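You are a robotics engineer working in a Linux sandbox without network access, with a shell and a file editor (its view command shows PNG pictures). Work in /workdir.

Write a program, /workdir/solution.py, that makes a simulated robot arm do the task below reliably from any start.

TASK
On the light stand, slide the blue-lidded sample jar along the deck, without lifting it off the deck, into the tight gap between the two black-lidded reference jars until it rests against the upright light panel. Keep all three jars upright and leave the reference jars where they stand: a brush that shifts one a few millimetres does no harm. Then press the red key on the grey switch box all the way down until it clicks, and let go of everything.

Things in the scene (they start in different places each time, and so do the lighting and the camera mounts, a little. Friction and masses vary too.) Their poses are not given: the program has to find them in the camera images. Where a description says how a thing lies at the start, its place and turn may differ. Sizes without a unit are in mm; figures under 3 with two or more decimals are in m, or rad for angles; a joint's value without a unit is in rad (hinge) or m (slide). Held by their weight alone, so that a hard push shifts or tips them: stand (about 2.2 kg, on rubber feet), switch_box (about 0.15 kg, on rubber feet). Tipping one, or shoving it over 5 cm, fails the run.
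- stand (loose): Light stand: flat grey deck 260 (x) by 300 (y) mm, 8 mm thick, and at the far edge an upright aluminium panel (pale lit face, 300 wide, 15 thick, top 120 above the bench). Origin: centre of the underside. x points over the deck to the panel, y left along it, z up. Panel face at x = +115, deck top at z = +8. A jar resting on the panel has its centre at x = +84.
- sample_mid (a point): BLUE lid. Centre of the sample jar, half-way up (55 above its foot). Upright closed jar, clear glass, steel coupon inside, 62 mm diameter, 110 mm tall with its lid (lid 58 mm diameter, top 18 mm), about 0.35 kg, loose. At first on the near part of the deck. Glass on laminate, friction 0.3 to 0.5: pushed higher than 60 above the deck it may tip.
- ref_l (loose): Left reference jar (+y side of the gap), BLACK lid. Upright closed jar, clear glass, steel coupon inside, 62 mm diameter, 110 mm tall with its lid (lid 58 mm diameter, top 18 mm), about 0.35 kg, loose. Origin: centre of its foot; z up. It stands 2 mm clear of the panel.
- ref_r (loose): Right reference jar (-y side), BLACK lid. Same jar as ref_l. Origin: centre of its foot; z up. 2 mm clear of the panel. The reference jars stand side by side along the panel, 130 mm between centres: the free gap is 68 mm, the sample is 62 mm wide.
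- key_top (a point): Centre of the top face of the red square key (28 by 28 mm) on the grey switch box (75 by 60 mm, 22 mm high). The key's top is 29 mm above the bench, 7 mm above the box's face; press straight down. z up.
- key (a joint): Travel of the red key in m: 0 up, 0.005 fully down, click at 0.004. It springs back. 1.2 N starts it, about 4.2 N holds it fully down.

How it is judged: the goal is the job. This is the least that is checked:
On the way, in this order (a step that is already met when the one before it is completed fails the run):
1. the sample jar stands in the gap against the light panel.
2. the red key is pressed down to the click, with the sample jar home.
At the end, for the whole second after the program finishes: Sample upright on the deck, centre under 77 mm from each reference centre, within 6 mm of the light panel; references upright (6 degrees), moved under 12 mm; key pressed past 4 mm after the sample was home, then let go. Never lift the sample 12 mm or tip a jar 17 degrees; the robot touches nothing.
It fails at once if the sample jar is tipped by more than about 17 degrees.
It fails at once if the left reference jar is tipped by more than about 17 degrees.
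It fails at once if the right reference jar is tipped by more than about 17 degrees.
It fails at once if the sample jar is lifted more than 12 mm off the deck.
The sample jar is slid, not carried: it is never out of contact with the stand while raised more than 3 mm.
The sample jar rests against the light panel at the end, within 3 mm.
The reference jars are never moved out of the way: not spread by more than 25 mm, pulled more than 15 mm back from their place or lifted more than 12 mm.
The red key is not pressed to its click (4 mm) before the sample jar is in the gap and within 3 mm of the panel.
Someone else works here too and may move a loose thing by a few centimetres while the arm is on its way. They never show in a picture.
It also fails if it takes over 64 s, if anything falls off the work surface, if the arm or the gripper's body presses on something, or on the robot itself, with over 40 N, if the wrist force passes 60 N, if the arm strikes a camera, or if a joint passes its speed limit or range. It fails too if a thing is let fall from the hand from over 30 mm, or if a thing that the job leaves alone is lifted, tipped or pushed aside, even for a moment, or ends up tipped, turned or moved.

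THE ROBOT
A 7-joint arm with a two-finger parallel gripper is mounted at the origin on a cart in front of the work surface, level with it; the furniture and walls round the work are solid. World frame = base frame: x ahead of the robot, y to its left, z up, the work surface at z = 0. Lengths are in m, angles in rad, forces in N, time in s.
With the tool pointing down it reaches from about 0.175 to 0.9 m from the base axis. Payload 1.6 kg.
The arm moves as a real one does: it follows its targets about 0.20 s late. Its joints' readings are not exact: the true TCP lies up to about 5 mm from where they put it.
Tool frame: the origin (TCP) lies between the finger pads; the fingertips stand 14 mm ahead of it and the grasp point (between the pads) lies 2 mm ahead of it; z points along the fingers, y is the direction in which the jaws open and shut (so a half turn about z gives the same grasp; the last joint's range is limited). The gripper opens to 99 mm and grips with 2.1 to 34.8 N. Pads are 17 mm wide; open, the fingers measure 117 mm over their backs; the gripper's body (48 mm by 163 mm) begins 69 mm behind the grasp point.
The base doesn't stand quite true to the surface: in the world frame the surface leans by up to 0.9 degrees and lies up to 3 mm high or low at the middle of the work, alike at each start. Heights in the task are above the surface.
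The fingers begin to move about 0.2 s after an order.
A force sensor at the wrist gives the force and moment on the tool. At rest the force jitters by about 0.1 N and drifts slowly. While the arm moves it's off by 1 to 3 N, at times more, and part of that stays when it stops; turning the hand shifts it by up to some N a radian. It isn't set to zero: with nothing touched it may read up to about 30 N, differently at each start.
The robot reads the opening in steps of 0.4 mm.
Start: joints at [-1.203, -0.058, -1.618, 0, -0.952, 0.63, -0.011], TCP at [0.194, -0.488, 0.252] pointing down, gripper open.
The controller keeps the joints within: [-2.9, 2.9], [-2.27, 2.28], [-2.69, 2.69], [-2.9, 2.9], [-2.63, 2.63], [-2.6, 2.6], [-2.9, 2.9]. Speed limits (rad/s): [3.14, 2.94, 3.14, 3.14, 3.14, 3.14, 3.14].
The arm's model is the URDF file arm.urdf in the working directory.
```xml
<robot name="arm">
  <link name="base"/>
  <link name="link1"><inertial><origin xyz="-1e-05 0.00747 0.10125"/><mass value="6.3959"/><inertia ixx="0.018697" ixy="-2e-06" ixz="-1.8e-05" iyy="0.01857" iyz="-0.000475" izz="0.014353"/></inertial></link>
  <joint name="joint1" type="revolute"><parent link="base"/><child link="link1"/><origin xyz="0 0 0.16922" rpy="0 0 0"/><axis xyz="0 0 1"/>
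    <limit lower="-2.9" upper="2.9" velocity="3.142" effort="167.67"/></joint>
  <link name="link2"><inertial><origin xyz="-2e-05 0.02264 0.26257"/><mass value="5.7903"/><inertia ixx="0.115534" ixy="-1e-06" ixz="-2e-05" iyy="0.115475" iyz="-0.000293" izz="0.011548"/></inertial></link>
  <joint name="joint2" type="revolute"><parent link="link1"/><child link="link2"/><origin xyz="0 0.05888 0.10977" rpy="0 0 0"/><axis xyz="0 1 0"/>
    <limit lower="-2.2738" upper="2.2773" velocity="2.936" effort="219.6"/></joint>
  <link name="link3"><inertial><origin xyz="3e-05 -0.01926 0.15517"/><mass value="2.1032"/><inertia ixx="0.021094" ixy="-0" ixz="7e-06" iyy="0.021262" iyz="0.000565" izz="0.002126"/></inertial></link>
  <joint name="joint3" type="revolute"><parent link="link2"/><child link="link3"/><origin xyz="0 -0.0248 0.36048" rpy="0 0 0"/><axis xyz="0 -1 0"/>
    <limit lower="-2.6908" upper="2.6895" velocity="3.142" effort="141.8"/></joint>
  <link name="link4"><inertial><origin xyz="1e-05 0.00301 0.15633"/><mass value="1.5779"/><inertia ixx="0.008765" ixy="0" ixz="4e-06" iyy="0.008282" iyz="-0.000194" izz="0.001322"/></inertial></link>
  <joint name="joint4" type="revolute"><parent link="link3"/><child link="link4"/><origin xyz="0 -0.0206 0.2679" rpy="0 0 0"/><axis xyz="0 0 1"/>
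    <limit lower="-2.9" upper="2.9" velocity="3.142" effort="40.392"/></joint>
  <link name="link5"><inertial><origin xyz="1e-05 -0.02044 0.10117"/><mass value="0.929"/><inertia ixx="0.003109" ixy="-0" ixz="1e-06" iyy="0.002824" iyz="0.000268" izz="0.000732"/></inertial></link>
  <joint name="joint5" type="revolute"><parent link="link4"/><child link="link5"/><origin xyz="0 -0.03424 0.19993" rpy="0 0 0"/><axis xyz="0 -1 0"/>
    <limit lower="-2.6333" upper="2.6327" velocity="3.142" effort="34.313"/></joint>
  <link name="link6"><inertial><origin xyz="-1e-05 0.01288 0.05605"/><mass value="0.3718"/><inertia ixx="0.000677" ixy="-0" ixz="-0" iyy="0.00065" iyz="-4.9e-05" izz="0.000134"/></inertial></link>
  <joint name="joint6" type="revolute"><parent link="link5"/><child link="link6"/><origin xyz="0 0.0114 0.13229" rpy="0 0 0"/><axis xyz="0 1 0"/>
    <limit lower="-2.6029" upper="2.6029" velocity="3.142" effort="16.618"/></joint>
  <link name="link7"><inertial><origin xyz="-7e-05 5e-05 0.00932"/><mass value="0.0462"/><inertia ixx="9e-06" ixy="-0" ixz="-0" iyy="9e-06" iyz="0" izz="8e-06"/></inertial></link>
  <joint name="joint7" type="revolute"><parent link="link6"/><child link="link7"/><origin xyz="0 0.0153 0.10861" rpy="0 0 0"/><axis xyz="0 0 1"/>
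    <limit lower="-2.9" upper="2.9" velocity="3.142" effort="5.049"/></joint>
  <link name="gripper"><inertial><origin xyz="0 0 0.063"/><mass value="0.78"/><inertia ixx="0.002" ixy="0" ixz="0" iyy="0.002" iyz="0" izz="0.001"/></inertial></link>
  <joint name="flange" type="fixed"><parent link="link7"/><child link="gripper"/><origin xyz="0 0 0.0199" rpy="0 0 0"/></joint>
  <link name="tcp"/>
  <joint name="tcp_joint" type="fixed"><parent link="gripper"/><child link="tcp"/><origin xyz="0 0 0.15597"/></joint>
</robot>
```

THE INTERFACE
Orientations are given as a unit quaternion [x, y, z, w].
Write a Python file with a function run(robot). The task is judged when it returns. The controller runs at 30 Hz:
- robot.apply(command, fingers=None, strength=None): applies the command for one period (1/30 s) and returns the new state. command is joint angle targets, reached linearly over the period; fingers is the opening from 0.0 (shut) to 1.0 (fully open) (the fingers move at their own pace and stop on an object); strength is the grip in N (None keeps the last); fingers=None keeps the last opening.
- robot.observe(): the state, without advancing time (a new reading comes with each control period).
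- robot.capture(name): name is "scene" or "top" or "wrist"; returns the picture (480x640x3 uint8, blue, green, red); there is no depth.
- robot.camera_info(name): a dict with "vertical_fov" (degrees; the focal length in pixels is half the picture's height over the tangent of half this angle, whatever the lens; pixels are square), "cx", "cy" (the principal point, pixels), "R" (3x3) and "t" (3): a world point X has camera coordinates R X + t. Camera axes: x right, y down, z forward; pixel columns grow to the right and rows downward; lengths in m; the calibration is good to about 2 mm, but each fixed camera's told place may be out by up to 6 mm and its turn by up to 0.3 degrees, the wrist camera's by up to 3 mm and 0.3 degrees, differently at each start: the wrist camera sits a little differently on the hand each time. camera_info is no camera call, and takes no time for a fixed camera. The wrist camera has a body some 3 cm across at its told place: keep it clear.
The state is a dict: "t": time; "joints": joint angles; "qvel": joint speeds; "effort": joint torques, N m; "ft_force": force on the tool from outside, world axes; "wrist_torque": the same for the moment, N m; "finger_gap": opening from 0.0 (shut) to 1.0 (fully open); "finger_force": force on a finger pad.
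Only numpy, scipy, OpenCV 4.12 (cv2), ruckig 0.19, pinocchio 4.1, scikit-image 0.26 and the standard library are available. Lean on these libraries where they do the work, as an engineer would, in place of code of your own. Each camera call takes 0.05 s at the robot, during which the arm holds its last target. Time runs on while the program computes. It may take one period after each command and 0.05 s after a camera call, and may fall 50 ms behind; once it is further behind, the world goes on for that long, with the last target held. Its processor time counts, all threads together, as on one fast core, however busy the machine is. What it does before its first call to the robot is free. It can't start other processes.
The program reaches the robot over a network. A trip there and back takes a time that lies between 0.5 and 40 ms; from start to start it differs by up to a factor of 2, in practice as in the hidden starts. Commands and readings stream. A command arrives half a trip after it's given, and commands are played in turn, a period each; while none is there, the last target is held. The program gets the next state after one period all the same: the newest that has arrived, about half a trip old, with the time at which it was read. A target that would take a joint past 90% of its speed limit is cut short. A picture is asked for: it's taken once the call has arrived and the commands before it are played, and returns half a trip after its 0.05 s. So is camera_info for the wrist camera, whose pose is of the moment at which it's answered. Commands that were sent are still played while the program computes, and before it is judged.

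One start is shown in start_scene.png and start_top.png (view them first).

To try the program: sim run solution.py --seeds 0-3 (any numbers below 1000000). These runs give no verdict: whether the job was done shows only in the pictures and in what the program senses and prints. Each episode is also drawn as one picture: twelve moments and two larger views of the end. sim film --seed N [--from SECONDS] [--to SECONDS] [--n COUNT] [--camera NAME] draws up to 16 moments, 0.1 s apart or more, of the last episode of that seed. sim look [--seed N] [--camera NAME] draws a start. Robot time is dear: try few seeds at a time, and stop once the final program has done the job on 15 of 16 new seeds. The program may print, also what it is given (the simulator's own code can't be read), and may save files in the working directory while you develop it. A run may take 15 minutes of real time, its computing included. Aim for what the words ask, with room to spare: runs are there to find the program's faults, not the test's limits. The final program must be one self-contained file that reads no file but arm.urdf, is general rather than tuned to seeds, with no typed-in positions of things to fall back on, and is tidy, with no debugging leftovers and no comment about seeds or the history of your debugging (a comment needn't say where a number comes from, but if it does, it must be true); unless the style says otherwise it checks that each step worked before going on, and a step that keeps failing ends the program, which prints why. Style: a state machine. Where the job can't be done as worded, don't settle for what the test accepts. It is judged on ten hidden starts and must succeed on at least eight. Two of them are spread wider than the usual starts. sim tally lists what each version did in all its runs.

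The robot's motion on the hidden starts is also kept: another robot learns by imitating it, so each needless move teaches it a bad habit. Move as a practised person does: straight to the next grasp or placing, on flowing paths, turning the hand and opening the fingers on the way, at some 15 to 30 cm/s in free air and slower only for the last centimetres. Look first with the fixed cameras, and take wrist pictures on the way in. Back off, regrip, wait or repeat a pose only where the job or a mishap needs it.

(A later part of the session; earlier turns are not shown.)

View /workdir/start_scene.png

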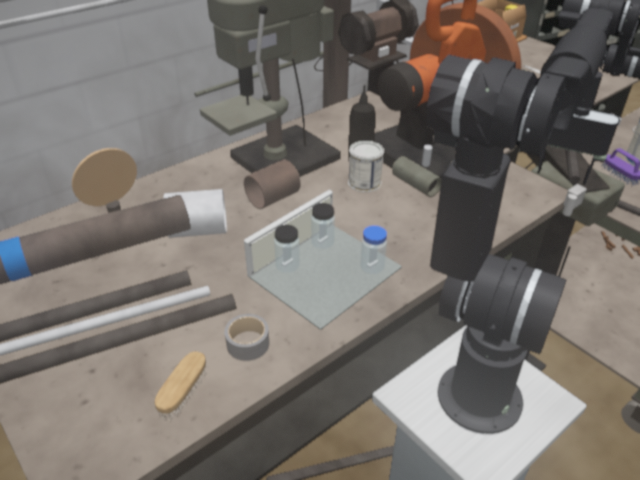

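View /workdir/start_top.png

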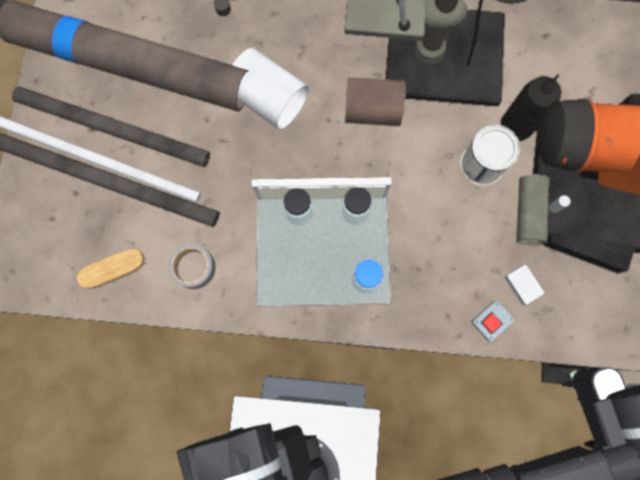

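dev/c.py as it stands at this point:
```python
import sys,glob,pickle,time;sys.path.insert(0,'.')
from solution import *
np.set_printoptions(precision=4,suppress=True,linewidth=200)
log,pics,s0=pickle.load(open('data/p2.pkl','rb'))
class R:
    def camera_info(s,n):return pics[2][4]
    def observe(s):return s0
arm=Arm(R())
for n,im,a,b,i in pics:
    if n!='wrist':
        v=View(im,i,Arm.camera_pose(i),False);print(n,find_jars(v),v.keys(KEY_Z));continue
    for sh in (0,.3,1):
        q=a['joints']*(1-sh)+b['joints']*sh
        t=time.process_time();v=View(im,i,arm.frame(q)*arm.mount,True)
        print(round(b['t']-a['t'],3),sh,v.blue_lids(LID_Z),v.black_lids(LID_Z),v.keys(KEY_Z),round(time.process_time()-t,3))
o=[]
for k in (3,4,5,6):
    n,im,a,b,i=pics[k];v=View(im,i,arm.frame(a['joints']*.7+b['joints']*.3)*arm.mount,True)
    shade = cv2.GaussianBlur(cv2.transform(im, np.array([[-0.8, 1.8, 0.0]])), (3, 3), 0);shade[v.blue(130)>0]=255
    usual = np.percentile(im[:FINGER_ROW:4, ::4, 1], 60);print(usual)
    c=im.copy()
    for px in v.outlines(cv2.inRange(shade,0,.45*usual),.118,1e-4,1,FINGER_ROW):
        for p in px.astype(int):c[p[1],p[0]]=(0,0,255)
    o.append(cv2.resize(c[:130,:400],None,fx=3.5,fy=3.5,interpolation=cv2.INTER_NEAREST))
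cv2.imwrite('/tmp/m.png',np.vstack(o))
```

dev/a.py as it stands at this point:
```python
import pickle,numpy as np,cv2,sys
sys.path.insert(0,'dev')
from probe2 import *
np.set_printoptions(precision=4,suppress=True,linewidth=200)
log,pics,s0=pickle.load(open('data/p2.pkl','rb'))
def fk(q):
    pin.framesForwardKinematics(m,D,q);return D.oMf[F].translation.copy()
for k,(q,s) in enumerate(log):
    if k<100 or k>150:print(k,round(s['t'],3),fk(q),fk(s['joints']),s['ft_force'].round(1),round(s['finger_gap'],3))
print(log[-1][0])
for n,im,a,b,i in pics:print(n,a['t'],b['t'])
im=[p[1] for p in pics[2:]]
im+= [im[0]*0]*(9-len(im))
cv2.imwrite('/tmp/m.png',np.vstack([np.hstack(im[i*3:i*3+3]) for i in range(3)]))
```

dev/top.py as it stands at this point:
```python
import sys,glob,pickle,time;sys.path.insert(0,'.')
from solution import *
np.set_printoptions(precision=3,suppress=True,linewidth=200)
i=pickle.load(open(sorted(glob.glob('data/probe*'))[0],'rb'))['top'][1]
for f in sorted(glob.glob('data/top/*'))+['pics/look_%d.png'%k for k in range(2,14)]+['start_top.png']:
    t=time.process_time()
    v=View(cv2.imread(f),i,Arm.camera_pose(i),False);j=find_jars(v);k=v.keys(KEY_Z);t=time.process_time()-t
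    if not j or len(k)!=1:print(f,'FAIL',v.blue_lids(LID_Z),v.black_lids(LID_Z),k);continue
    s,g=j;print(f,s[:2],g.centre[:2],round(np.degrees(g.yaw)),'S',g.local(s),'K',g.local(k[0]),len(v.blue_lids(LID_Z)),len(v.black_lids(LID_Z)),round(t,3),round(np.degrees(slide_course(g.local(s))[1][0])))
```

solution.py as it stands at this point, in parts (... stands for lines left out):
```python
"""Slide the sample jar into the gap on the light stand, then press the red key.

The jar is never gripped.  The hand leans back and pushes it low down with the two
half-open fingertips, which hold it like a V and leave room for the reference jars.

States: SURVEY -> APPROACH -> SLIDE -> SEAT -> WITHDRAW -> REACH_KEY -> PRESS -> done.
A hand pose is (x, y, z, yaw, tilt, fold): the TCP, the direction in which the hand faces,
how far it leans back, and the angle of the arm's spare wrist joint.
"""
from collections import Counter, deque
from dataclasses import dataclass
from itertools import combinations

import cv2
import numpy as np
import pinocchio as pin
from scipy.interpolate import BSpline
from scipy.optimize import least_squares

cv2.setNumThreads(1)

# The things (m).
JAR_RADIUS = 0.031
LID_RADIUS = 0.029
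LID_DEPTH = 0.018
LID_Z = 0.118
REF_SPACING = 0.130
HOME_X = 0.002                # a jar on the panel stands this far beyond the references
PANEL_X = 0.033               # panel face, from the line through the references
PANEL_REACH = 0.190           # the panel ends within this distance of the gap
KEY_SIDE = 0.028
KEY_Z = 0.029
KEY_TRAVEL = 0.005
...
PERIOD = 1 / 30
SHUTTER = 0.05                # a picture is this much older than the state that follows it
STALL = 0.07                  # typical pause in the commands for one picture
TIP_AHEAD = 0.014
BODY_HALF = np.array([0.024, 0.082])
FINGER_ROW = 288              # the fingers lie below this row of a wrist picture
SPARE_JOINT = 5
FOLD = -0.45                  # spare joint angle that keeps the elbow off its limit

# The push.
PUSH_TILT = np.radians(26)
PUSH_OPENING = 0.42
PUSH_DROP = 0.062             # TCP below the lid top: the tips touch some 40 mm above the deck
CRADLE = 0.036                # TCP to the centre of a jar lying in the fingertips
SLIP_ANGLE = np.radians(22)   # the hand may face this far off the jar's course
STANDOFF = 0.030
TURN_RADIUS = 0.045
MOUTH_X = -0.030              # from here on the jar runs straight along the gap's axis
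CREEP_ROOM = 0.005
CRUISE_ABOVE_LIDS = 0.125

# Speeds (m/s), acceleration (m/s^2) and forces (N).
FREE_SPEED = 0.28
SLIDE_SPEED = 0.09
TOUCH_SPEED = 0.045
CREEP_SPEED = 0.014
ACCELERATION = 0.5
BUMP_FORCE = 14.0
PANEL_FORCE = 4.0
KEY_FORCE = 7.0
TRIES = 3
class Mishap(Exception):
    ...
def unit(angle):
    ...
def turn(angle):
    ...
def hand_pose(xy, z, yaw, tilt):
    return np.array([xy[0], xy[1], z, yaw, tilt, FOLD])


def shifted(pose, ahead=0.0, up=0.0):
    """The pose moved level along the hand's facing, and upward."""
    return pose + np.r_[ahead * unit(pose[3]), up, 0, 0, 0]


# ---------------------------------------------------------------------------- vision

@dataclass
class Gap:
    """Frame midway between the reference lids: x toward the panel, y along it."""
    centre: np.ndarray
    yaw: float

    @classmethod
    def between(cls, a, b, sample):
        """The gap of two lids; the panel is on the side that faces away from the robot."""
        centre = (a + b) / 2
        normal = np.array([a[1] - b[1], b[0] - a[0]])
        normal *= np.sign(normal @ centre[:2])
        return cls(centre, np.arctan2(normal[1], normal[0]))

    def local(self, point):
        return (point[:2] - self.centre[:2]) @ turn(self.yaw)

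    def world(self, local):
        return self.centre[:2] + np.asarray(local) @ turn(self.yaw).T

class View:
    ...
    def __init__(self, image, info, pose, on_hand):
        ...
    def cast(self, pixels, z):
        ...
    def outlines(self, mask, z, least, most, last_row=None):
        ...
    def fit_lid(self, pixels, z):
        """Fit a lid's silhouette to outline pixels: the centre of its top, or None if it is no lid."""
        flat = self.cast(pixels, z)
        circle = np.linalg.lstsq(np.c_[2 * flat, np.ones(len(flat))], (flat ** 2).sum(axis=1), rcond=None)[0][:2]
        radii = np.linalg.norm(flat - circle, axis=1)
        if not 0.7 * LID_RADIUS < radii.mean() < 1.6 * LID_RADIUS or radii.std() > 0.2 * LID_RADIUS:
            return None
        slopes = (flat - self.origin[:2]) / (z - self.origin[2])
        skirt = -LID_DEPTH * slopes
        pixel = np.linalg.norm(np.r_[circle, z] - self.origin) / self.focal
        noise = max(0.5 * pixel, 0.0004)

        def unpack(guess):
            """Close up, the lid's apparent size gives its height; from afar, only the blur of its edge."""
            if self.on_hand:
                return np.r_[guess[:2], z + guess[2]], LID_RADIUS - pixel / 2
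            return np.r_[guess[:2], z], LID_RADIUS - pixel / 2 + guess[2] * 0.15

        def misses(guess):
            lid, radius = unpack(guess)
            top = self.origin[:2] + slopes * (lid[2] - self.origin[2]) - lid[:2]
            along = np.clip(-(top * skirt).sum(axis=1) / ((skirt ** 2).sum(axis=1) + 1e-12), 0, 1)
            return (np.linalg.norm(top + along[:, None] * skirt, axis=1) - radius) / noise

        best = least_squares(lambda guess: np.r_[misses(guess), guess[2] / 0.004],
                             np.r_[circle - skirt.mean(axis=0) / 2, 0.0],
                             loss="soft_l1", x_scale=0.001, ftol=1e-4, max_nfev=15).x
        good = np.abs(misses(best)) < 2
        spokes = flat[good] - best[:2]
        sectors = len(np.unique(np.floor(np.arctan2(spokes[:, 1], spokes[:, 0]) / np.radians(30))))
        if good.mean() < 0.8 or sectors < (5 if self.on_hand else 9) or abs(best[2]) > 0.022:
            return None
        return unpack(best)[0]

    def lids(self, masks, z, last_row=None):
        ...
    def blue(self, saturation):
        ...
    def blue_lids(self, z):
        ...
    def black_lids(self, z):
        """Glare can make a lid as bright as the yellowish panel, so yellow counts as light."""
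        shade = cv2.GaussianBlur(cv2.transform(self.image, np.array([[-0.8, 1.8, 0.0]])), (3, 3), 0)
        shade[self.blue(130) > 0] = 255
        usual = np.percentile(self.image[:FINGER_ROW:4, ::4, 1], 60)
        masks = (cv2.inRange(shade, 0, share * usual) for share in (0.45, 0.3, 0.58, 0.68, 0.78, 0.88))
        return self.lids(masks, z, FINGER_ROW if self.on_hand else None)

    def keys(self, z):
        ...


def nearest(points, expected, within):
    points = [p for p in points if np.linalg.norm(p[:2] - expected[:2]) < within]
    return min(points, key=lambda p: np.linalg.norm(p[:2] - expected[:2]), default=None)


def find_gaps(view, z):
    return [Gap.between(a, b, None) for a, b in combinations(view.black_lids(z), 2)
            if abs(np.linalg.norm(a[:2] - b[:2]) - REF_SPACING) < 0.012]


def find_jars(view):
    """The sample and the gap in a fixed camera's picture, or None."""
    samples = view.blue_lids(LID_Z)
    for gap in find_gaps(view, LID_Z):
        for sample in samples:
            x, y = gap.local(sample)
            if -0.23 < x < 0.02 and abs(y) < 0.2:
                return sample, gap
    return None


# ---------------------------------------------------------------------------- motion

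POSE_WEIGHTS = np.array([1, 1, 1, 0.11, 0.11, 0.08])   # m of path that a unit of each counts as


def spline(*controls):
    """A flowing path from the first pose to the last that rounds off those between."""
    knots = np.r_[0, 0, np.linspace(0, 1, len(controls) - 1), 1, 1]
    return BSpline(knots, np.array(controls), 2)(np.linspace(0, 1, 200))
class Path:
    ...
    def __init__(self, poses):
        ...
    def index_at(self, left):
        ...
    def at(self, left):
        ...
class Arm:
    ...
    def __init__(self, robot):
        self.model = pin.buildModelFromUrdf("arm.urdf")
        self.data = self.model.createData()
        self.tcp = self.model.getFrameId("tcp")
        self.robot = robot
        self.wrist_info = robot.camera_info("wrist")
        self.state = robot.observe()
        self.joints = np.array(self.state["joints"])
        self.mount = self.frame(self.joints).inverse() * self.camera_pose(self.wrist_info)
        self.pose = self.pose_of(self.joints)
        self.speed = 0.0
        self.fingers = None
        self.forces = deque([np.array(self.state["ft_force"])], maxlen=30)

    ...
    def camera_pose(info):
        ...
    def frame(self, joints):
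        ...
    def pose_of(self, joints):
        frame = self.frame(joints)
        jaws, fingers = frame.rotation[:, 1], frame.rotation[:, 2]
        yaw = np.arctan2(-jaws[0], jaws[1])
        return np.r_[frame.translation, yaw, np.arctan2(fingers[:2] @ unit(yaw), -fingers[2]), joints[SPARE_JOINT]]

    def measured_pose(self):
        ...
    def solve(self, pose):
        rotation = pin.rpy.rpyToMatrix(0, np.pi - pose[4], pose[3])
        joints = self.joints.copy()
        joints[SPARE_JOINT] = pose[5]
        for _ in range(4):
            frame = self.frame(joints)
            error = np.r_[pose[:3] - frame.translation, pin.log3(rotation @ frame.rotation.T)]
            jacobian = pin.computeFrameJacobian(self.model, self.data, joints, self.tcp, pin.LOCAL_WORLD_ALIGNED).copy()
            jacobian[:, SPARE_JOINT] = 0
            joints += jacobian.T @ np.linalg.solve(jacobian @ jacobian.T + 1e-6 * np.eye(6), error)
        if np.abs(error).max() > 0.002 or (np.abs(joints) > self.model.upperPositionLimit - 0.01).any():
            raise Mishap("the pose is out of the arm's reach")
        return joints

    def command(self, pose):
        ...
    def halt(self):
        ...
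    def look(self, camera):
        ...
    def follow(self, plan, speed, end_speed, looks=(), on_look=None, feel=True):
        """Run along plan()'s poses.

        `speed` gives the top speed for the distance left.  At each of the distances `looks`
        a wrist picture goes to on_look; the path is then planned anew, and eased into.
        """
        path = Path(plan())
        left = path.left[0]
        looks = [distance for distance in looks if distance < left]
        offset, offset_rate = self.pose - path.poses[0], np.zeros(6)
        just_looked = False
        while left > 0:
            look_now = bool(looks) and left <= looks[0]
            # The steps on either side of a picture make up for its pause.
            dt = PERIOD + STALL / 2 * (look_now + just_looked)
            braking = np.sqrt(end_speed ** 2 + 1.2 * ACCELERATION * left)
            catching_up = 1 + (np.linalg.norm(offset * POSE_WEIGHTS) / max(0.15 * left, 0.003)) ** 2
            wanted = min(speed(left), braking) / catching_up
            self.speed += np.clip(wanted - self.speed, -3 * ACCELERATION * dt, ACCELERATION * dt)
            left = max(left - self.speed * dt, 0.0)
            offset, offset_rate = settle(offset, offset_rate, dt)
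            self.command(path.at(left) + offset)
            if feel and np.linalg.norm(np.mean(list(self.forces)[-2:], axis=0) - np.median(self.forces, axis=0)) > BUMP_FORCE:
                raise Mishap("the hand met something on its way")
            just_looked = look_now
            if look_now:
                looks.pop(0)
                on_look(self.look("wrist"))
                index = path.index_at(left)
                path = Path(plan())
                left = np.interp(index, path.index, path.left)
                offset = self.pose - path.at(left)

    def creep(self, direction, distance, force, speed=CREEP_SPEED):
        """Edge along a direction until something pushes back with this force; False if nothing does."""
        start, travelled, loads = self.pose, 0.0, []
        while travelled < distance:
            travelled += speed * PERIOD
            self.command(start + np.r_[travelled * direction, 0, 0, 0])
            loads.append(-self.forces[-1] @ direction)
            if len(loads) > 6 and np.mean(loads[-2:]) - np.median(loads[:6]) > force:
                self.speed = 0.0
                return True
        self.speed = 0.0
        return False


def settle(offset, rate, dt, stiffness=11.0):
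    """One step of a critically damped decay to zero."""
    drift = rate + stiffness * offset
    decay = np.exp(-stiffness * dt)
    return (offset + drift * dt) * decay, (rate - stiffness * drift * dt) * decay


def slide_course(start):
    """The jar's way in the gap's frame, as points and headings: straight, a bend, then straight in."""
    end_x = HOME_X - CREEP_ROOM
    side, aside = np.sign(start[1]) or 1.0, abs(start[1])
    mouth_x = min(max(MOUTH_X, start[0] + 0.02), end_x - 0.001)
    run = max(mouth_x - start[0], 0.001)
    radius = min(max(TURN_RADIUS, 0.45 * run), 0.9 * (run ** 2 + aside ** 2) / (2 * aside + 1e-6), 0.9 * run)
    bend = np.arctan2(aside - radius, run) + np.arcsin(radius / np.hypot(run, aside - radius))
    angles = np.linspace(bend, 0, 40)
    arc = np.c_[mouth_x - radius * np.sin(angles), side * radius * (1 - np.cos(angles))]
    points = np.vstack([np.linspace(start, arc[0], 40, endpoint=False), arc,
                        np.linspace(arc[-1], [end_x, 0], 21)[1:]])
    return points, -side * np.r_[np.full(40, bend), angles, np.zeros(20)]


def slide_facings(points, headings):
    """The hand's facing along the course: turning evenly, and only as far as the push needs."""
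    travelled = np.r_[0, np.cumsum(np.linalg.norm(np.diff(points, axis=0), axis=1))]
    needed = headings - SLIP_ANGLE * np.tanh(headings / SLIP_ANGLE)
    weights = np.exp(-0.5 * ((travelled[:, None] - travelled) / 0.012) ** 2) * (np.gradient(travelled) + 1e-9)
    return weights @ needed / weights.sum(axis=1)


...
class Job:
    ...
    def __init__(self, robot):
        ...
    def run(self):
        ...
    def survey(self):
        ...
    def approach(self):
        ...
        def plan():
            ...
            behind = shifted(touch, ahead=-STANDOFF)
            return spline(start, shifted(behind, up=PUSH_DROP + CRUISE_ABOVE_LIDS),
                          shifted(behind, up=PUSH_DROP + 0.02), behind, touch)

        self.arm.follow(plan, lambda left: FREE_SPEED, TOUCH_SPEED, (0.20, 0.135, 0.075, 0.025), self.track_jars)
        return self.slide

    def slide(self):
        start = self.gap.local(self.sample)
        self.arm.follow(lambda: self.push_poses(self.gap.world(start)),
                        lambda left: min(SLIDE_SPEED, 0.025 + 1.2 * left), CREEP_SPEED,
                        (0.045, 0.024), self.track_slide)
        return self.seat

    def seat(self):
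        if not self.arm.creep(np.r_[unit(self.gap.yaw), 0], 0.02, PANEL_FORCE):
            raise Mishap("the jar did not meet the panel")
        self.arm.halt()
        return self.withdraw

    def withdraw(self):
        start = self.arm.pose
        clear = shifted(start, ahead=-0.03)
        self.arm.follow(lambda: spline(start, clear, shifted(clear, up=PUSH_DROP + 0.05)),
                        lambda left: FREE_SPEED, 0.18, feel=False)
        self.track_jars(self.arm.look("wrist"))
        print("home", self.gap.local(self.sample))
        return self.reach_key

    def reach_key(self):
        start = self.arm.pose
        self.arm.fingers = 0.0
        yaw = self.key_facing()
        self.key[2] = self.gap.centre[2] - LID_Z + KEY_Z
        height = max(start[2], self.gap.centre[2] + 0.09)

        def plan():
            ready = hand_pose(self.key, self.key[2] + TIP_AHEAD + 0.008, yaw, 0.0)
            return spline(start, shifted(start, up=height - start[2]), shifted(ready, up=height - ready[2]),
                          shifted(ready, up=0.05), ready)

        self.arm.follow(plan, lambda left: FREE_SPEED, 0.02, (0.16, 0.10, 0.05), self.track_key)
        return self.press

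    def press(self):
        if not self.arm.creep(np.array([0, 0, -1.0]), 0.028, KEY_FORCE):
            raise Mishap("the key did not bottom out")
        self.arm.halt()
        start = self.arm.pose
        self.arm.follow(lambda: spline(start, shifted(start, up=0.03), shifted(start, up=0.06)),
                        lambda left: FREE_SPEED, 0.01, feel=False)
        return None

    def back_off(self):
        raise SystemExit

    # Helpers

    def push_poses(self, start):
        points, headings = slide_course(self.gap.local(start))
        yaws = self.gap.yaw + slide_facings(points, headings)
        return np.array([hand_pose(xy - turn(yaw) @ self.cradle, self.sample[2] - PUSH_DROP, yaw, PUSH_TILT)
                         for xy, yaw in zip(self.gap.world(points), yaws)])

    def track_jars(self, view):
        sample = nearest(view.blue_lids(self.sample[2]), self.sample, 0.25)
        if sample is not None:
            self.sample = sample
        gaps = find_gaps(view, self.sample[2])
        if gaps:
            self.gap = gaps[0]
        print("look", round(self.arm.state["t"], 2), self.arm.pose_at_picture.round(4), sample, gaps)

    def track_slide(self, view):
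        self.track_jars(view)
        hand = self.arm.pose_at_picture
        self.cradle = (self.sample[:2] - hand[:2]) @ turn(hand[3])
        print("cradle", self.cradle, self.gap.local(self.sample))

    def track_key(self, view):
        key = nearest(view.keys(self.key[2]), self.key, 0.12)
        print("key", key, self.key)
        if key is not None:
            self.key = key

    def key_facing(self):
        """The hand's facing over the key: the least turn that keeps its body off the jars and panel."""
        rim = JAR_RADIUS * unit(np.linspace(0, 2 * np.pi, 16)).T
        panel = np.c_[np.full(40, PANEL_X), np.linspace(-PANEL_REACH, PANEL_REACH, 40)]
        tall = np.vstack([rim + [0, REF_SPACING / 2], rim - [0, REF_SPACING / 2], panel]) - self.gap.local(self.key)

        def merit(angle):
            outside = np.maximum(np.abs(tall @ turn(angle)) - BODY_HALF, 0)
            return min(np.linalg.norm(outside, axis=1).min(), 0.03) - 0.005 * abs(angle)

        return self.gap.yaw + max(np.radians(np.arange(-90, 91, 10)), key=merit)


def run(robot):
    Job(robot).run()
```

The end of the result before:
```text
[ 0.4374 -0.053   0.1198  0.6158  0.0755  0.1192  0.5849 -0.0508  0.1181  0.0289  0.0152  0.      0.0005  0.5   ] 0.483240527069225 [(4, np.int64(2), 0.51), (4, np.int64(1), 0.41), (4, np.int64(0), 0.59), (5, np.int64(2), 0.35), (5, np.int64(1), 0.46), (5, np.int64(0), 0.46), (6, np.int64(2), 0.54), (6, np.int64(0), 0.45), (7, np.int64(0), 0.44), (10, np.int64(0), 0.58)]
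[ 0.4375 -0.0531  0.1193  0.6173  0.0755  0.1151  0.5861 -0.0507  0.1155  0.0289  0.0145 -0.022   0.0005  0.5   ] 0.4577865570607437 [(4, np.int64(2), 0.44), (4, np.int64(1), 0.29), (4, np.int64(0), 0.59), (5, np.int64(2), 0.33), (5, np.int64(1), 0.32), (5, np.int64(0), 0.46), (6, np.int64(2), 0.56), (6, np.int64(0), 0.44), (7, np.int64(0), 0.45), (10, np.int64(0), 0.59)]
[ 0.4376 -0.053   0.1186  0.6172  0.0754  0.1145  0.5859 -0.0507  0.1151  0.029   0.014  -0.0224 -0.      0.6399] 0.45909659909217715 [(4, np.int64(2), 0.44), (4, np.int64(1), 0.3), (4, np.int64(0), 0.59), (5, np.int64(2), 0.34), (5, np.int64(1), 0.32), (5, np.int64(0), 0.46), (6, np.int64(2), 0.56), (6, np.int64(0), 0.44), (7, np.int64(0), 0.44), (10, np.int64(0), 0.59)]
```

```bash
cd /workdir; cat > dev/e.py <<'E'
import pickle,numpy as np,cv2
np.set_printoptions(precision=2,suppress=True,linewidth=200)
log,pics,s0=pickle.load(open('data/p2.pkl','rb'))
im=pics[5][1].astype(float)
o=[]
for x in range(4,400,20):
    c=(im[400:418,x-3:x+4,2]-im[400:418,x-3:x+4,0]).mean(1); g=-np.diff(im[400:418,x-3:x+4,2].mean(1));k=g.argmax();w=np.maximum(g[k-1:k+2],0);o.append((x,400+(w*np.arange(k-1,k+2)).sum()/w.sum()))
for x in range(500,590,15):
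    g=-np.diff(im[400:418,x-3:x+4,2].mean(1));k=g.argmax();w=np.maximum(g[k-1:k+2],0);o.append((x,400+(w*np.arange(k-1,k+2)).sum()/w.sum()))
print(np.array(o).T)
def edge(im,p,q,n=25):
    g=cv2.GaussianBlur(im.astype(np.float32),(0,0),1);p=np.array(p,float);q=np.array(q,float);d=(q-p)/np.linalg.norm(q-p);nn=np.array([-d[1],d[0]]);out=[]
    for s in np.linspace(0,1,n):
        t=np.arange(-7,7,.25);prof=0
        for a in range(-4,5):
            P=p+s*(q-p)+a*d+t[:,None]*nn
            prof=prof+cv2.remap(g,P[None,:,0].astype(np.float32),P[None,:,1].astype(np.float32),cv2.INTER_LINEAR)[0]
        e=np.linalg.norm(prof[4:]-prof[:-4],axis=1);out.append(t[e.argmax()+2])
    out=np.array(out);s=np.linspace(-1,1,n);print(out,np.polyfit(s,out,2))
edge(pics[0][1],(5,341),(530,342))
edge(pics[3][1],(5,328),(235,321))
edge(pics[3][1],(365,372),(625,298))
edge(pics[6][1],(10,295),(160,335))
E
python3 dev/e.py
```

```text
[[  4.    24.    44.    64.    84.   104.   124.   144.   164.   184.   204.   224.   244.   264.   284.   304.   324.   344.   364.   384.   500.   515.   530.   545.   560.   575.  ]
 [412.01 411.77 411.76 411.75 411.63 411.63 411.63 411.51 411.51 411.51 411.01 411.01 411.01 410.77 410.77 410.76 410.63 410.63 410.62 410.51 409.77 409.76 409.77 409.77 409.62 409.75]]
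[2.5  2.5  2.5  2.5  2.5  2.5  2.25 2.25 2.25 2.25 2.25 2.   2.   2.75 2.   2.   2.   2.75 2.75 1.75 1.75 1.75 1.75 1.5  1.5 ] [-0.24 -0.41  2.27]
[ 0.25 -0.25  0.    0.25 -0.25  0.    0.25 -0.25 -0.25  0.    0.25 -0.25  0.    0.25 -0.25 -0.25  0.25  0.25 -0.25 -1.   -6.5  -3.5  -3.25 -6.5  -0.5 ] [-2.16 -1.85 -0.08]
[-2.75 -0.5  -0.75 -0.75 -1.   -1.   -1.25 -1.5  -1.5  -1.5  -1.75 -1.75 -1.75 -2.25 -2.5  -2.75 -2.5  -2.5  -2.75 -3.   -3.   -3.25 -3.25 -3.5  -3.5 ] [-0.53 -1.32 -1.91]
[-0.75 -0.75 -1.   -1.   -1.   -1.   -1.   -1.25 -1.25 -1.25 -1.25 -1.25 -1.5  -1.5  -1.75 -1.5  -1.5  -1.75 -1.75 -1.75 -1.75 -1.75 -1.75 -2.   -1.5 ] [ 0.19 -0.54 -1.45]
```

```bash
cd /workdir; sed -i 's/^LID_DEPTH = 0.018/LID_DEPTH = 0.015             # the part of the lid that shows above the glass/; s/max(0.5 \* pixel, 0.0004)/max(0.55 * pixel, 0.0006)/' solution.py
mkdir -p data/scene; for s in 31 41 42 54 20 21 22 23; do f=$(sim look --seed $s --camera scene | awk '{print $2}'); mv $f data/scene/$s.png; done
cat > dev/f.py <<'E'
import sys,glob,pickle,time;sys.path.insert(0,'.')
from solution import *
i=pickle.load(open(sorted(glob.glob('data/probe*'))[0],'rb'))['top'][1]
fs=sorted(glob.glob('data/top/*'))
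for w in ([-.8,1.8,0],[-1.2,2.2,0],[-1,2.5,-.5],[-1.2,3,-.8],[-1.5,3.5,-1]):
  for bl in (3,5):
    cnt=[]
    for f in fs:
        v=View(cv2.imread(f),i,Arm.camera_pose(i),False)
        sh=cv2.GaussianBlur(cv2.transform(v.image,np.array([w],float)),(bl,bl),0);sh[v.blue(130)>0]=255
        us=np.percentile(v.image[:288:4,::4,1],60)
        L=[l for s in np.arange(.3,1,.06) for l in v.lids([cv2.inRange(sh,0,s*us)],LID_Z) if .45<l[0]<.7 and abs(l[1])<.25]
        L=np.array(L)
        if len(L)==0:cnt.append(0);continue
        mid=L[:,1].max()-.06;cnt.append(min((L[:,1]>mid).sum(),(L[:,1]<mid).sum()))
    print(w,bl,[(fs[k][-6:-4],int(cnt[k])) for k in np.argsort(cnt)[:7]])
E
python3 dev/f.py; python3 dev/c.py | grep -v " 0 \| 1 "
```

```text
[-0.8, 1.8, 0] 3 [('31', 0), ('21', 2), ('41', 3), ('24', 4), ('42', 4), ('54', 4), ('64', 4)]
[-0.8, 1.8, 0] 5 [('31', 0), ('21', 2), ('41', 2), ('24', 3), ('42', 4), ('64', 4), ('54', 4)]
[-1.2, 2.2, 0] 3 [('31', 2), ('21', 3), ('41', 3), ('54', 4), ('29', 5), ('32', 5), ('38', 5)]
[-1.2, 2.2, 0] 5 [('31', 1), ('21', 2), ('41', 3), ('32', 4), ('42', 4), ('24', 4), ('54', 4)]
[-1, 2.5, -0.5] 3 [('31', 0), ('21', 2), ('41', 3), ('42', 4), ('64', 4), ('54', 4), ('29', 5)]
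[-1, 2.5, -0.5] 5 [('31', 0), ('21', 2), ('41', 2), ('24', 3), ('42', 4), ('49', 4), ('32', 4)]
[-1.2, 3, -0.8] 3 [('31', 0), ('21', 2), ('41', 3), ('42', 4), ('54', 4), ('29', 5), ('26', 5)]
[-1.2, 3, -0.8] 5 [('31', 0), ('21', 2), ('41', 2), ('32', 4), ('42', 4), ('24', 4), ('54', 4)]
[-1.5, 3.5, -1] 3 [('31', 1), ('21', 2), ('41', 2), ('32', 4), ('42', 4), ('54', 4), ('26', 5)]
[-1.5, 3.5, -1] 5 [('31', 0), ('21', 2), ('41', 2), ('32', 4), ('42', 4), ('24', 4), ('54', 4)]
top (array([ 0.4423, -0.0553,  0.118 ]), Gap(centre=array([0.6059, 0.0088, 0.118 ]), yaw=np.float64(-0.24680169188000117))) [array([ 0.4717, -0.3236,  0.029 ])]
scene (array([ 0.4298, -0.0555,  0.118 ]), Gap(centre=array([0.5906, 0.0107, 0.118 ]), yaw=np.float64(-0.25136308001972973))) [array([ 0.4545, -0.3167,  0.029 ])]
0.075 0.3 [] [] [array([ 0.4721, -0.3184,  0.029 ])] 0.005
0.067 0.3 [array([ 0.4388, -0.0505,  0.119 ])] [array([ 0.5882, -0.0486,  0.1169])] [array([ 0.4694, -0.319 ,  0.029 ])] 0.012
0.067 0.3 [array([ 0.4384, -0.052 ,  0.1172])] [array([ 0.5892, -0.0498,  0.1139]), array([0.6169, 0.0761, 0.1184])] [array([ 0.4683, -0.3186,  0.029 ])] 0.016
0.075 0.3 [array([ 0.438 , -0.0525,  0.1173])] [array([ 0.5889, -0.0504,  0.1138]), array([0.6169, 0.0757, 0.1181])] [array([ 0.4681, -0.3166,  0.029 ])] 0.017
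0.067 0.3 [array([ 0.4381, -0.0528,  0.1171])] [array([ 0.5863, -0.051 ,  0.1163])] [] 0.013
0.075 0.3 [array([ 0.438 , -0.0533,  0.1186])] [] [] 0.009
scene (array([ 0.4293, -0.0556,  0.118 ]), Gap(centre=array([0.5906, 0.0106, 0.118 ]), yaw=np.float64(-0.24939068178254642))) []
top (array([ 0.4421, -0.0552,  0.118 ]), Gap(centre=array([0.6059, 0.0088, 0.118 ]), yaw=np.float64(-0.2467759827214207))) [array([ 0.4719, -0.3237,  0.029 ])]
0.075 0.3 [array([ 0.4379, -0.0536,  0.1189])] [] [] 0.009
141.0
136.0
135.0
136.0
```

```bash
cd /workdir; python3 - <<'E'
s=open('solution.py').read()
def rep(a,b):
    global s
    assert s.count(a)==1,a
    s=s.replace(a,b)
def between(a,b,new):
    global s
    i=s.index(a);j=s.index(b,i);s=s[:i]+new+s[j:]
rep('[[-0.8, 1.8, 0.0]]','[[-1.25, 2.25, 0.0]]')
rep('''        masks = (cv2.inRange(shade, 0, share * usual) for share in (0.45, 0.3, 0.58, 0.68, 0.78, 0.88))
        return self.lids(masks, z, FINGER_ROW if self.on_hand else None)
''','''        shares = (0.5, 0.35, 0.65, 0.8) if self.on_hand else np.arange(0.3, 1.0, 0.04)
        return self.lids((cv2.inRange(shade, 0, share * usual) for share in shares), z,
                         FINGER_ROW if self.on_hand else None)

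    def levelled(self, point, z):
        """The point moved along its line of sight to height z."""
        return self.origin + (point - self.origin) * (z - self.origin[2]) / (point[2] - self.origin[2])
''')
rep('def between(cls, a, b, sample)','def between(cls, a, b)')
rep('''    def local(self, point):''','''    def references(self):
        return self.world([[0, REF_SPACING / 2], [0, -REF_SPACING / 2]])

    def moved(self, shift):
        return Gap(self.centre + shift, self.yaw)

    def local(self, point):''')
between('def find_gaps','# -------','''def find_jars(view):
    """The sample and the gap in a fixed camera's picture, or None."""
    samples = view.blue_lids(LID_Z)
    for a, b in combinations(view.black_lids(LID_Z), 2):
        if abs(np.linalg.norm(a - b) - REF_SPACING) < 0.012:
            gap = Gap.between(a, b)
            for sample in samples:
                x, y = gap.local(sample)
                if -0.25 < x < 0.02 and abs(y) < 0.22:
                    return sample, gap
    return None


''')
between('def slide_course','def slide_facings','''def slide_course(start):
    """The jar's way in the gap's frame, as points and headings: straight, a bend, then straight in."""
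    end = np.array([max(HOME_X - CREEP_ROOM, start[0] + 0.002), 0.0])
    side, aside = np.copysign(1, start[1]), abs(start[1])
    # The closer the jar starts to a reference, the more closely the bend has to follow that one.
    for mouth_x, radius in np.linspace([MOUTH_X, TURN_RADIUS], [end[0] - 0.001, REF_SPACING / 2 - 0.002], 30):
        run, reach = mouth_x - start[0], np.hypot(mouth_x - start[0], aside - radius)
        if reach > radius + 0.001 and (run > 0 or aside > radius):
            bend = np.arctan2(aside - radius, run) + np.arcsin(radius / reach)
            angles = np.linspace(bend, 0, 40)
            arc = np.c_[mouth_x - radius * np.sin(angles), side * radius * (1 - np.cos(angles))]
            points = np.vstack([np.linspace(start, arc[0], 40, endpoint=False), arc, np.linspace(arc[-1], end, 21)[1:]])
            return points, -side * np.r_[np.full(40, bend), angles, np.zeros(20)]
    return np.linspace(start, end, 100), np.zeros(100)


''')
between('    def slide(self)','    def key_facing','''    def slide(self):
        start = self.gap.local(self.sample)
        self.arm.follow(lambda: self.push_poses(self.gap.world(start)),
                        lambda left: min(SLIDE_SPEED, 0.025 + 1.2 * left), CREEP_SPEED,
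                        (0.048, 0.027), self.track_slide)
        return self.seat

    def seat(self):
        if not self.arm.creep(np.r_[unit(self.gap.yaw), 0], 0.02, PANEL_FORCE):
            raise Mishap("the jar did not meet the panel")
        self.arm.halt()
        return self.withdraw

    def withdraw(self):
        self.rise_from_jar(0.05, 0.18)
        if not self.sample_is_home(self.arm.look("wrist")):
            raise Mishap("the sample is not seen to stand against the panel")
        self.home = True
        return self.reach_key

    def reach_key(self):
        start = self.arm.pose
        self.arm.fingers = 0.0
        self.key[2] = self.sample[2] - LID_Z + KEY_Z
        height = max(start[2], self.sample[2] + 0.09)
        yaw = self.key_facing()

        def plan():
            ready = hand_pose(self.key, self.key[2] + TIP_AHEAD + 0.008, yaw, 0.0)
            return spline(start, shifted(start, up=height - start[2]), shifted(ready, up=height - ready[2]),
                          shifted(ready, up=0.05), ready)

        self.arm.follow(plan, lambda left: FREE_SPEED, 0.02, (0.16, 0.10, 0.05), self.track_key)
        return self.press

    def press(self):
        if not self.arm.creep(np.array([0, 0, -1.0]), 0.028, KEY_FORCE):
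            raise Mishap("the key did not bottom out")
        self.arm.halt()
        start = self.arm.pose
        self.arm.follow(lambda: spline(start, shifted(start, up=0.03), shifted(start, up=0.06)),
                        lambda left: FREE_SPEED, 0.01, feel=False)
        return None

    def back_off(self):
        return None

    # Helpers

    def rise_from_jar(self, above_lids, end_speed):
        start = self.arm.pose
        clear = shifted(start, ahead=-0.03)
        top = shifted(clear, up=max(self.sample[2] + above_lids - start[2], 0.01))
        self.arm.follow(lambda: spline(start, clear, top), lambda left: FREE_SPEED, end_speed, feel=False)

    def push_poses(self, start):
        points, headings = slide_course(self.gap.local(start))
        yaws = self.gap.yaw + slide_facings(points, headings)
        return np.array([hand_pose(xy - turn(yaw) @ self.cradle, self.sample[2] - PUSH_DROP, yaw, PUSH_TILT)
                         for xy, yaw in zip(self.gap.world(points), yaws)])

    def see_sample(self, view):
        sample = nearest(view.blue_lids(self.sample[2]), self.sample, 0.3)
        if sample is not None:
            self.sample = sample
        return sample is not None

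    def see_references(self, view):
        """Correct the gap by the reference lids in a wrist picture; returns how many there were."""
        lids = [view.levelled(lid, self.sample[2]) for lid in view.black_lids(self.sample[2])]
        pairs = [(nearest(lids, place, 0.05), place) for place in self.gap.references()]
        pairs = [(lid, place) for lid, place in pairs if lid is not None]
        if len(pairs) == 2:
            self.gap = Gap.between(pairs[0][0], pairs[1][0])
        elif pairs:
            self.gap = self.gap.moved(np.r_[pairs[0][0][:2] - pairs[0][1], 0])
        return len(pairs)

    def track_jars(self, view):
        expected = self.sample
        if not self.see_sample(view):
            return
        shift = self.sample - expected
        jumped = np.linalg.norm(shift[:2]) > CAMERA_DOUBT
        if not jumped:
            self.gap = self.gap.moved(shift)
        if self.see_references(view) < 2 and jumped:
            # The stand may have moved with the sample: the top camera shows how they lie now.
            jars = find_jars(self.arm.look("top"))
            if jars:
                self.gap = jars[1].moved(self.sample - jars[0])

    def track_slide(self, view):
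        hand = self.arm.pose_at_picture
        if not self.see_sample(view):
            raise Mishap("the sample is not in front of the hand")
        cradle = (self.sample[:2] - hand[:2]) @ turn(hand[3])
        if np.linalg.norm(cradle - [CRADLE, 0]) > 0.012:
            raise Mishap("the sample has left the fingertips")
        self.cradle = cradle
        self.see_references(view)

    def sample_is_home(self, view):
        if not self.see_sample(view) or not self.see_references(view):
            return False
        x, y = self.gap.local(self.sample)
        return x > HOME_X - 0.0035 and abs(y) < 0.008

    def track_key(self, view):
        key = nearest(view.keys(self.key[2]), self.key, 0.12)
        if key is not None:
            self.key = key

''')
rep('CRUISE_ABOVE_LIDS = 0.125','CRUISE_ABOVE_LIDS = 0.125\nCAMERA_DOUBT = 0.014          # sightings that differ by more show a thing that has been moved')
open('solution.py','w').write(s)
E
cat > dev/wrap.py <<'E'
# development harness: runs solution.py and records what it sensed
import numpy as np, pickle, time, types, sys, cv2
S=types.ModuleType('sol');sys.modules['sol']=S;exec(compile(open('solution.py').read(),'solution.py','exec'),S.__dict__)
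np.set_printoptions(precision=4,suppress=True,linewidth=200)
class Rec:
    def __init__(s,r):s.r=r;s.log=[];s.pics=[];s.phase=''
    def apply(s,q,fingers=None,strength=None):
        st=s.r.apply(q,fingers=fingers,strength=strength);s.log.append((q.copy(),st,s.phase));return st
    def capture(s,n):
        a=s.r.observe();im=s.r.capture(n);s.pics.append((n,im,a,s.r.observe(),s.phase));return im
    def observe(s):return s.r.observe()
    def camera_info(s,n):
        i=s.r.camera_info(n);s.__dict__.setdefault('info',{}).setdefault(n,i);return i
def run(robot):
    rec=Rec(robot);job=S.Job(rec);t=lambda:round(job.arm.state['t'],2)
    def hook(name,after=None,state=False):
        f=getattr(S.Job,name)
        def g(self,*a):
            if state:rec.phase=name;print(t(),'==',name)
            r=f(self,*a)
            if after:after(r)
            return r
        g.__name__=name;setattr(S.Job,name,g)
    for n in('approach','slide','seat','withdraw','reach_key','press','back_off'):hook(n,state=True)
    hook('survey',lambda r:print('survey',job.sample,job.gap.centre,round(job.gap.yaw,3),'rel',job.gap.local(job.sample),'key',job.key),True)
    hook('see_references',lambda r:print(' ',t(),'z%.3f'%job.arm.pose_at_picture[2],'S',job.sample,'refs',r,job.gap.centre[:2],round(job.gap.yaw,3),'rel',job.gap.local(job.sample)*1000,'cr',job.cradle*1000))
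    hook('track_key',lambda r:print(' ',t(),'z%.3f'%job.arm.pose_at_picture[2],'key',job.key))
    try:job.run()
    finally:
        rec.phase='end'
        for _ in range(8):rec.apply(job.arm.joints)
        rec.capture('wrist');rec.capture('top')
        name='data/run_%d.pkl'%int(time.time()*1000%1e9);print(name)
        pickle.dump((rec.log,rec.pics,rec.info),open(name,'wb'))
E
python3 dev/top.py | grep -c FAIL
cat > dev/dry.py <<'E'
# kinematic dry run, no simulator
import sys,glob,pickle;sys.path.insert(0,'.')
from solution import *
np.set_printoptions(precision=2,suppress=True,linewidth=200)
d=pickle.load(open(sorted(glob.glob('data/probe*'))[0],'rb'))
class R:
    def __init__(s):s.q=d['s']['joints'].copy();s.log=[s.q]
    def camera_info(s,n):return d[n][1]
    def observe(s):return dict(t=len(s.log)/30,joints=s.q,ft_force=np.zeros(3))
    def apply(s,q,**k):s.q=q.copy();s.log.append(s.q);return s.observe()
rng=np.random.default_rng(0);out=[]
for k in range(150):
    r=R();j=Job(r);j.arm.look=lambda n:None;j.track_jars=j.track_slide=j.track_key=lambda v:None
    j.gap=Gap(np.array([rng.uniform(.5,.68),rng.uniform(-.17,.1),.118]),rng.uniform(-.4,.4))
    while 1:
        l=np.array([rng.uniform(-.18,-.05),rng.uniform(-.14,.14)])
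        if np.hypot(l[0],abs(l[1])-.065)>.066:break
    j.sample=np.r_[j.gap.world(l),.118];j.key=np.array([rng.uniform(.28,.55),rng.choice([-1,1])*rng.uniform(.25,.4),.029])
    if j.sample[0]<.345:continue
    try:
        j.approach();n1=len(r.log);j.slide();n2=len(r.log);j.rise_from_jar(.05,.18);j.reach_key()
    except Mishap as e:print('FAIL',j.sample,l,j.gap.yaw,e,j.arm.joints,j.arm.pose);continue
    Q=np.array(r.log);V=np.abs(np.diff(Q,axis=0))*30
    from scipy.ndimage import uniform_filter1d as uf
    p,h=slide_course(l);f=slide_facings(p,h);P=np.array([j.arm.frame(q).translation for q in Q])
    out.append([n1/30,(n2-n1)/30,len(Q)/30,V.max(),uf(V,6,axis=0).max(),-Q[:,2].min(),-Q[:,1].min(),np.abs(Q[:,6]).max(),np.degrees(abs(h-f).max()),np.hypot(p[:,0],abs(p[:,1])-.065).min()*1000,np.degrees(abs(f).max())])
print('t_app t_slide t_all vmax vsm q3 q2 q7 slip clear yaw');print(np.percentile(out,[0,10,50,90,100],axis=0))
E
python3 dev/dry.py
```

```text
1
FAIL [0.66 0.24 0.12] [-0.07  0.13] -0.3882349560277046 the pose is out of the arm's reach [ 0.53  1.03 -0.27 -0.38 -2.36 -0.33  2.  ] [ 0.61  0.22  0.22 -1.6   0.4  -0.33]
FAIL [ 0.51 -0.29  0.12] [-0.07 -0.11] 0.3896266748479661 the pose is out of the arm's reach [-0.82  1.05 -0.28  0.36 -2.5  -0.41 -2.19] [ 0.5  -0.36  0.21  1.5   0.44 -0.41]
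t_app t_slide t_all vmax vsm q3 q2 q7 slip clear yaw
[[ 1.97  1.    5.7   1.25  0.84  1.79  0.06  0.44  0.   46.8   0.  ]
 [ 2.42  1.57  6.93  1.45  0.97  1.97  0.22  0.72  9.46 65.07  0.6 ]
 [ 2.83  2.32  7.77  2.17  1.48  2.19  0.49  1.36 26.32 65.07 24.02]
 [ 3.38  3.07  9.07  2.75  1.9   2.41  0.72  1.99 28.05 65.07 59.48]
 [ 3.8   3.67 10.1   6.98  3.35  2.61  1.03  2.33 29.67 65.07 86.42]]
```

```bash
cd /workdir; python3 - <<'E'
s=open('solution.py').read()
def rep(a,b):
    global s
    assert s.count(a)==1,a
    s=s.replace(a,b)
rep('''A hand pose is (x, y, z, yaw, tilt, fold): the TCP, the direction in which the hand faces,
how far it leans back, and the angle of the arm's spare wrist joint.''','''A hand pose is (x, y, z, yaw, tilt): the TCP, the way the hand faces and how far it leans back.''')
rep('''FOLD = -0.45                  # spare joint angle that keeps the elbow off its limit
''','''WRIST_BEHIND = 0.284          # the spare joint lies this far behind the TCP
FOLD = -0.45                  # its angle close to the base, which keeps the elbow off its limit
FOLD_REACH = (0.17, 0.52)     # it unfolds between these distances from the base axis
JOINT_SPEED = 1.3             # rad/s
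''')
rep('yaw, tilt, FOLD])','yaw, tilt])')
rep('up, 0, 0, 0]','up, 0, 0]')
rep('0.11, 0.11, 0.08])','0.11, 0.11])')
rep(''', -fingers[2]), joints[SPARE_JOINT]]''',''', -fingers[2])]''')
rep('''        joints[SPARE_JOINT] = pose[5]
''','''        reach = np.linalg.norm(pose[:2] - WRIST_BEHIND * rotation[:2, 2])
        unfolded = (1 - np.cos(np.interp(reach, FOLD_REACH, (0, np.pi)))) / 2
        joints[SPARE_JOINT] = FOLD + unfolded * (self.rest_fold - FOLD)
''')
rep('''        self.mount =''','''        self.rest_fold = self.joints[SPARE_JOINT]
        self.mount =''')
rep('np.zeros(6)','np.zeros(5)')
rep('direction, 0, 0, 0]','direction, 0, 0]')
rep('''            wanted = min(speed(left), braking) / catching_up
''','''            gearing = np.abs(self.solve(path.at(left - 0.01) + offset) - self.joints).max() / 0.01
            wanted = min(speed(left), braking, JOINT_SPEED / (gearing + 1e-6)) / catching_up
''')
rep('''(run > 0 or aside > radius):''','''run > 0:''')
rep('''    return np.linspace(start, end, 100), np.zeros(100)''','''    return np.linspace(start, end, 100), np.zeros(100)''')
rep('REF_SPACING / 2 - 0.002], 30)','2 * JAR_RADIUS], 30)')
open('solution.py','w').write(s)
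E
sed -i 's/^    out.append(/    if np.hypot(p[:,0],abs(p[:,1])-.065).min()<.063:print("close",l)\n    out.append(/' dev/dry.py; python3 dev/dry.py; python3 dev/top.py | grep FAIL
```

```text
t_app t_slide t_all vmax vsm q3 q2 q7 slip clear yaw
[[ 2.17  1.    5.67  1.32  0.91  2.09  0.23  0.44  0.55 65.07  0.  ]
 [ 2.4   1.57  6.96  1.61  1.02  2.28  0.39  0.72  9.82 65.07  0.67]
 [ 2.8   2.33  7.78  2.15  1.42  2.38  0.54  1.32 26.52 65.07 24.71]
 [ 3.4   3.1   9.13  2.52  1.63  2.45  0.67  2.02 28.06 65.07 64.74]
 [ 4.27  3.67 10.93  2.81  1.76  2.61  1.03  2.43 29.67 65.07 86.42]]
data/top/31.png FAIL [array([ 0.454, -0.189,  0.118])] [array([ 0.454, -0.189,  0.118]), array([ 0.583, -0.083,  0.118])] [array([ 0.42 , -0.34 ,  0.029])]
```

```bash
cd /workdir; python3 - <<'E'
s=open('solution.py').read()
def rep(a,b):
    global s
    assert s.count(a)==1,a
    s=s.replace(a,b)
rep('''        return self.lids((cv2.inRange(shade, 0, share * usual) for share in shares), z,
''','''        shade = cv2.morphologyEx(shade, cv2.MORPH_CLOSE, cv2.getStructuringElement(cv2.MORPH_ELLIPSE, (9, 9)))
        return self.lids((cv2.inRange(shade, 0, share * usual) for share in shares), z,
''')
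rep('''        shade[self.blue(130) > 0] = 255
''','''        shade[self.blue(110) > 0] = 255
''')
open('solution.py','w').write(s)
E
python3 dev/top.py | awk '/FAIL/{print} !/FAIL/{printf "%s/%s/%s ", $(NF-3),$(NF-2),$(NF-1)}'; python3 dev/c.py | grep -v " 0 \| 1 "
```

```text
1/2/0.081 1/2/0.052 1/2/0.087 1/2/0.07 1/2/0.052 1/2/0.06 1/2/0.055 1/2/0.061 1/2/0.057 1/2/0.086 1/2/0.067 1/2/0.065 1/2/0.075 1/3/0.1 1/2/0.062 1/2/0.062 1/2/0.076 1/2/0.058 1/2/0.077 1/2/0.074 1/3/0.059 1/2/0.054 1/2/0.065 1/2/0.064 1/2/0.071 1/2/0.069 1/2/0.054 1/2/0.053 1/2/0.054 1/2/0.061 1/2/0.054 1/2/0.075 1/2/0.085 1/3/0.08 1/2/0.052 1/2/0.049 1/2/0.071 1/3/0.069 1/2/0.062 1/2/0.056 1/2/0.057 1/2/0.057 1/2/0.071 1/2/0.058 1/3/0.067 1/2/0.077 1/2/0.055 1/3/0.083 1/2/0.068 1/2/0.057 1/2/0.063 1/2/0.05 1/2/0.08 1/2/0.048 1/2/0.062 1/2/0.059 1/2/0.056 1/2/0.079 1/2/0.069 1/2/0.052 1/2/0.054 top (array([ 0.4423, -0.0553,  0.118 ]), Gap(centre=array([0.6058, 0.0087, 0.118 ]), yaw=np.float64(-0.2481813457574531))) [array([ 0.4717, -0.3236,  0.029 ])]
scene (array([ 0.4298, -0.0555,  0.118 ]), Gap(centre=array([0.5907, 0.0107, 0.118 ]), yaw=np.float64(-0.24682228366448028))) [array([ 0.4545, -0.3167,  0.029 ])]
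0.075 0.3 [] [] [array([ 0.4721, -0.3184,  0.029 ])] 0.004
0.067 0.3 [array([ 0.4388, -0.0505,  0.119 ])] [array([ 0.5879, -0.0487,  0.1172])] [array([ 0.4694, -0.319 ,  0.029 ])] 0.01
0.067 0.3 [array([ 0.4384, -0.052 ,  0.1172])] [array([ 0.5883, -0.05  ,  0.1148]), array([0.6165, 0.0758, 0.1187])] [array([ 0.4683, -0.3186,  0.029 ])] 0.014
0.075 0.3 [array([ 0.438 , -0.0525,  0.1173])] [array([ 0.5883, -0.0505,  0.1143]), array([0.6166, 0.0755, 0.1183])] [array([ 0.4681, -0.3166,  0.029 ])] 0.017
0.067 0.3 [array([ 0.4381, -0.0528,  0.1171])] [array([ 0.5863, -0.051 ,  0.1163])] [] 0.01
0.075 0.3 [array([ 0.438 , -0.0533,  0.1186])] [] [] 0.011
scene (array([ 0.4293, -0.0556,  0.118 ]), Gap(centre=array([0.5909, 0.0107, 0.118 ]), yaw=np.float64(-0.24603109713055016))) []
top (array([ 0.4421, -0.0552,  0.118 ]), Gap(centre=array([0.6057, 0.0087, 0.118 ]), yaw=np.float64(-0.2485395580161033))) [array([ 0.4719, -0.3237,  0.029 ])]
0.075 0.3 [array([ 0.4379, -0.0536,  0.1189])] [] [] 0.007
141.0
136.0
135.0
136.0
```

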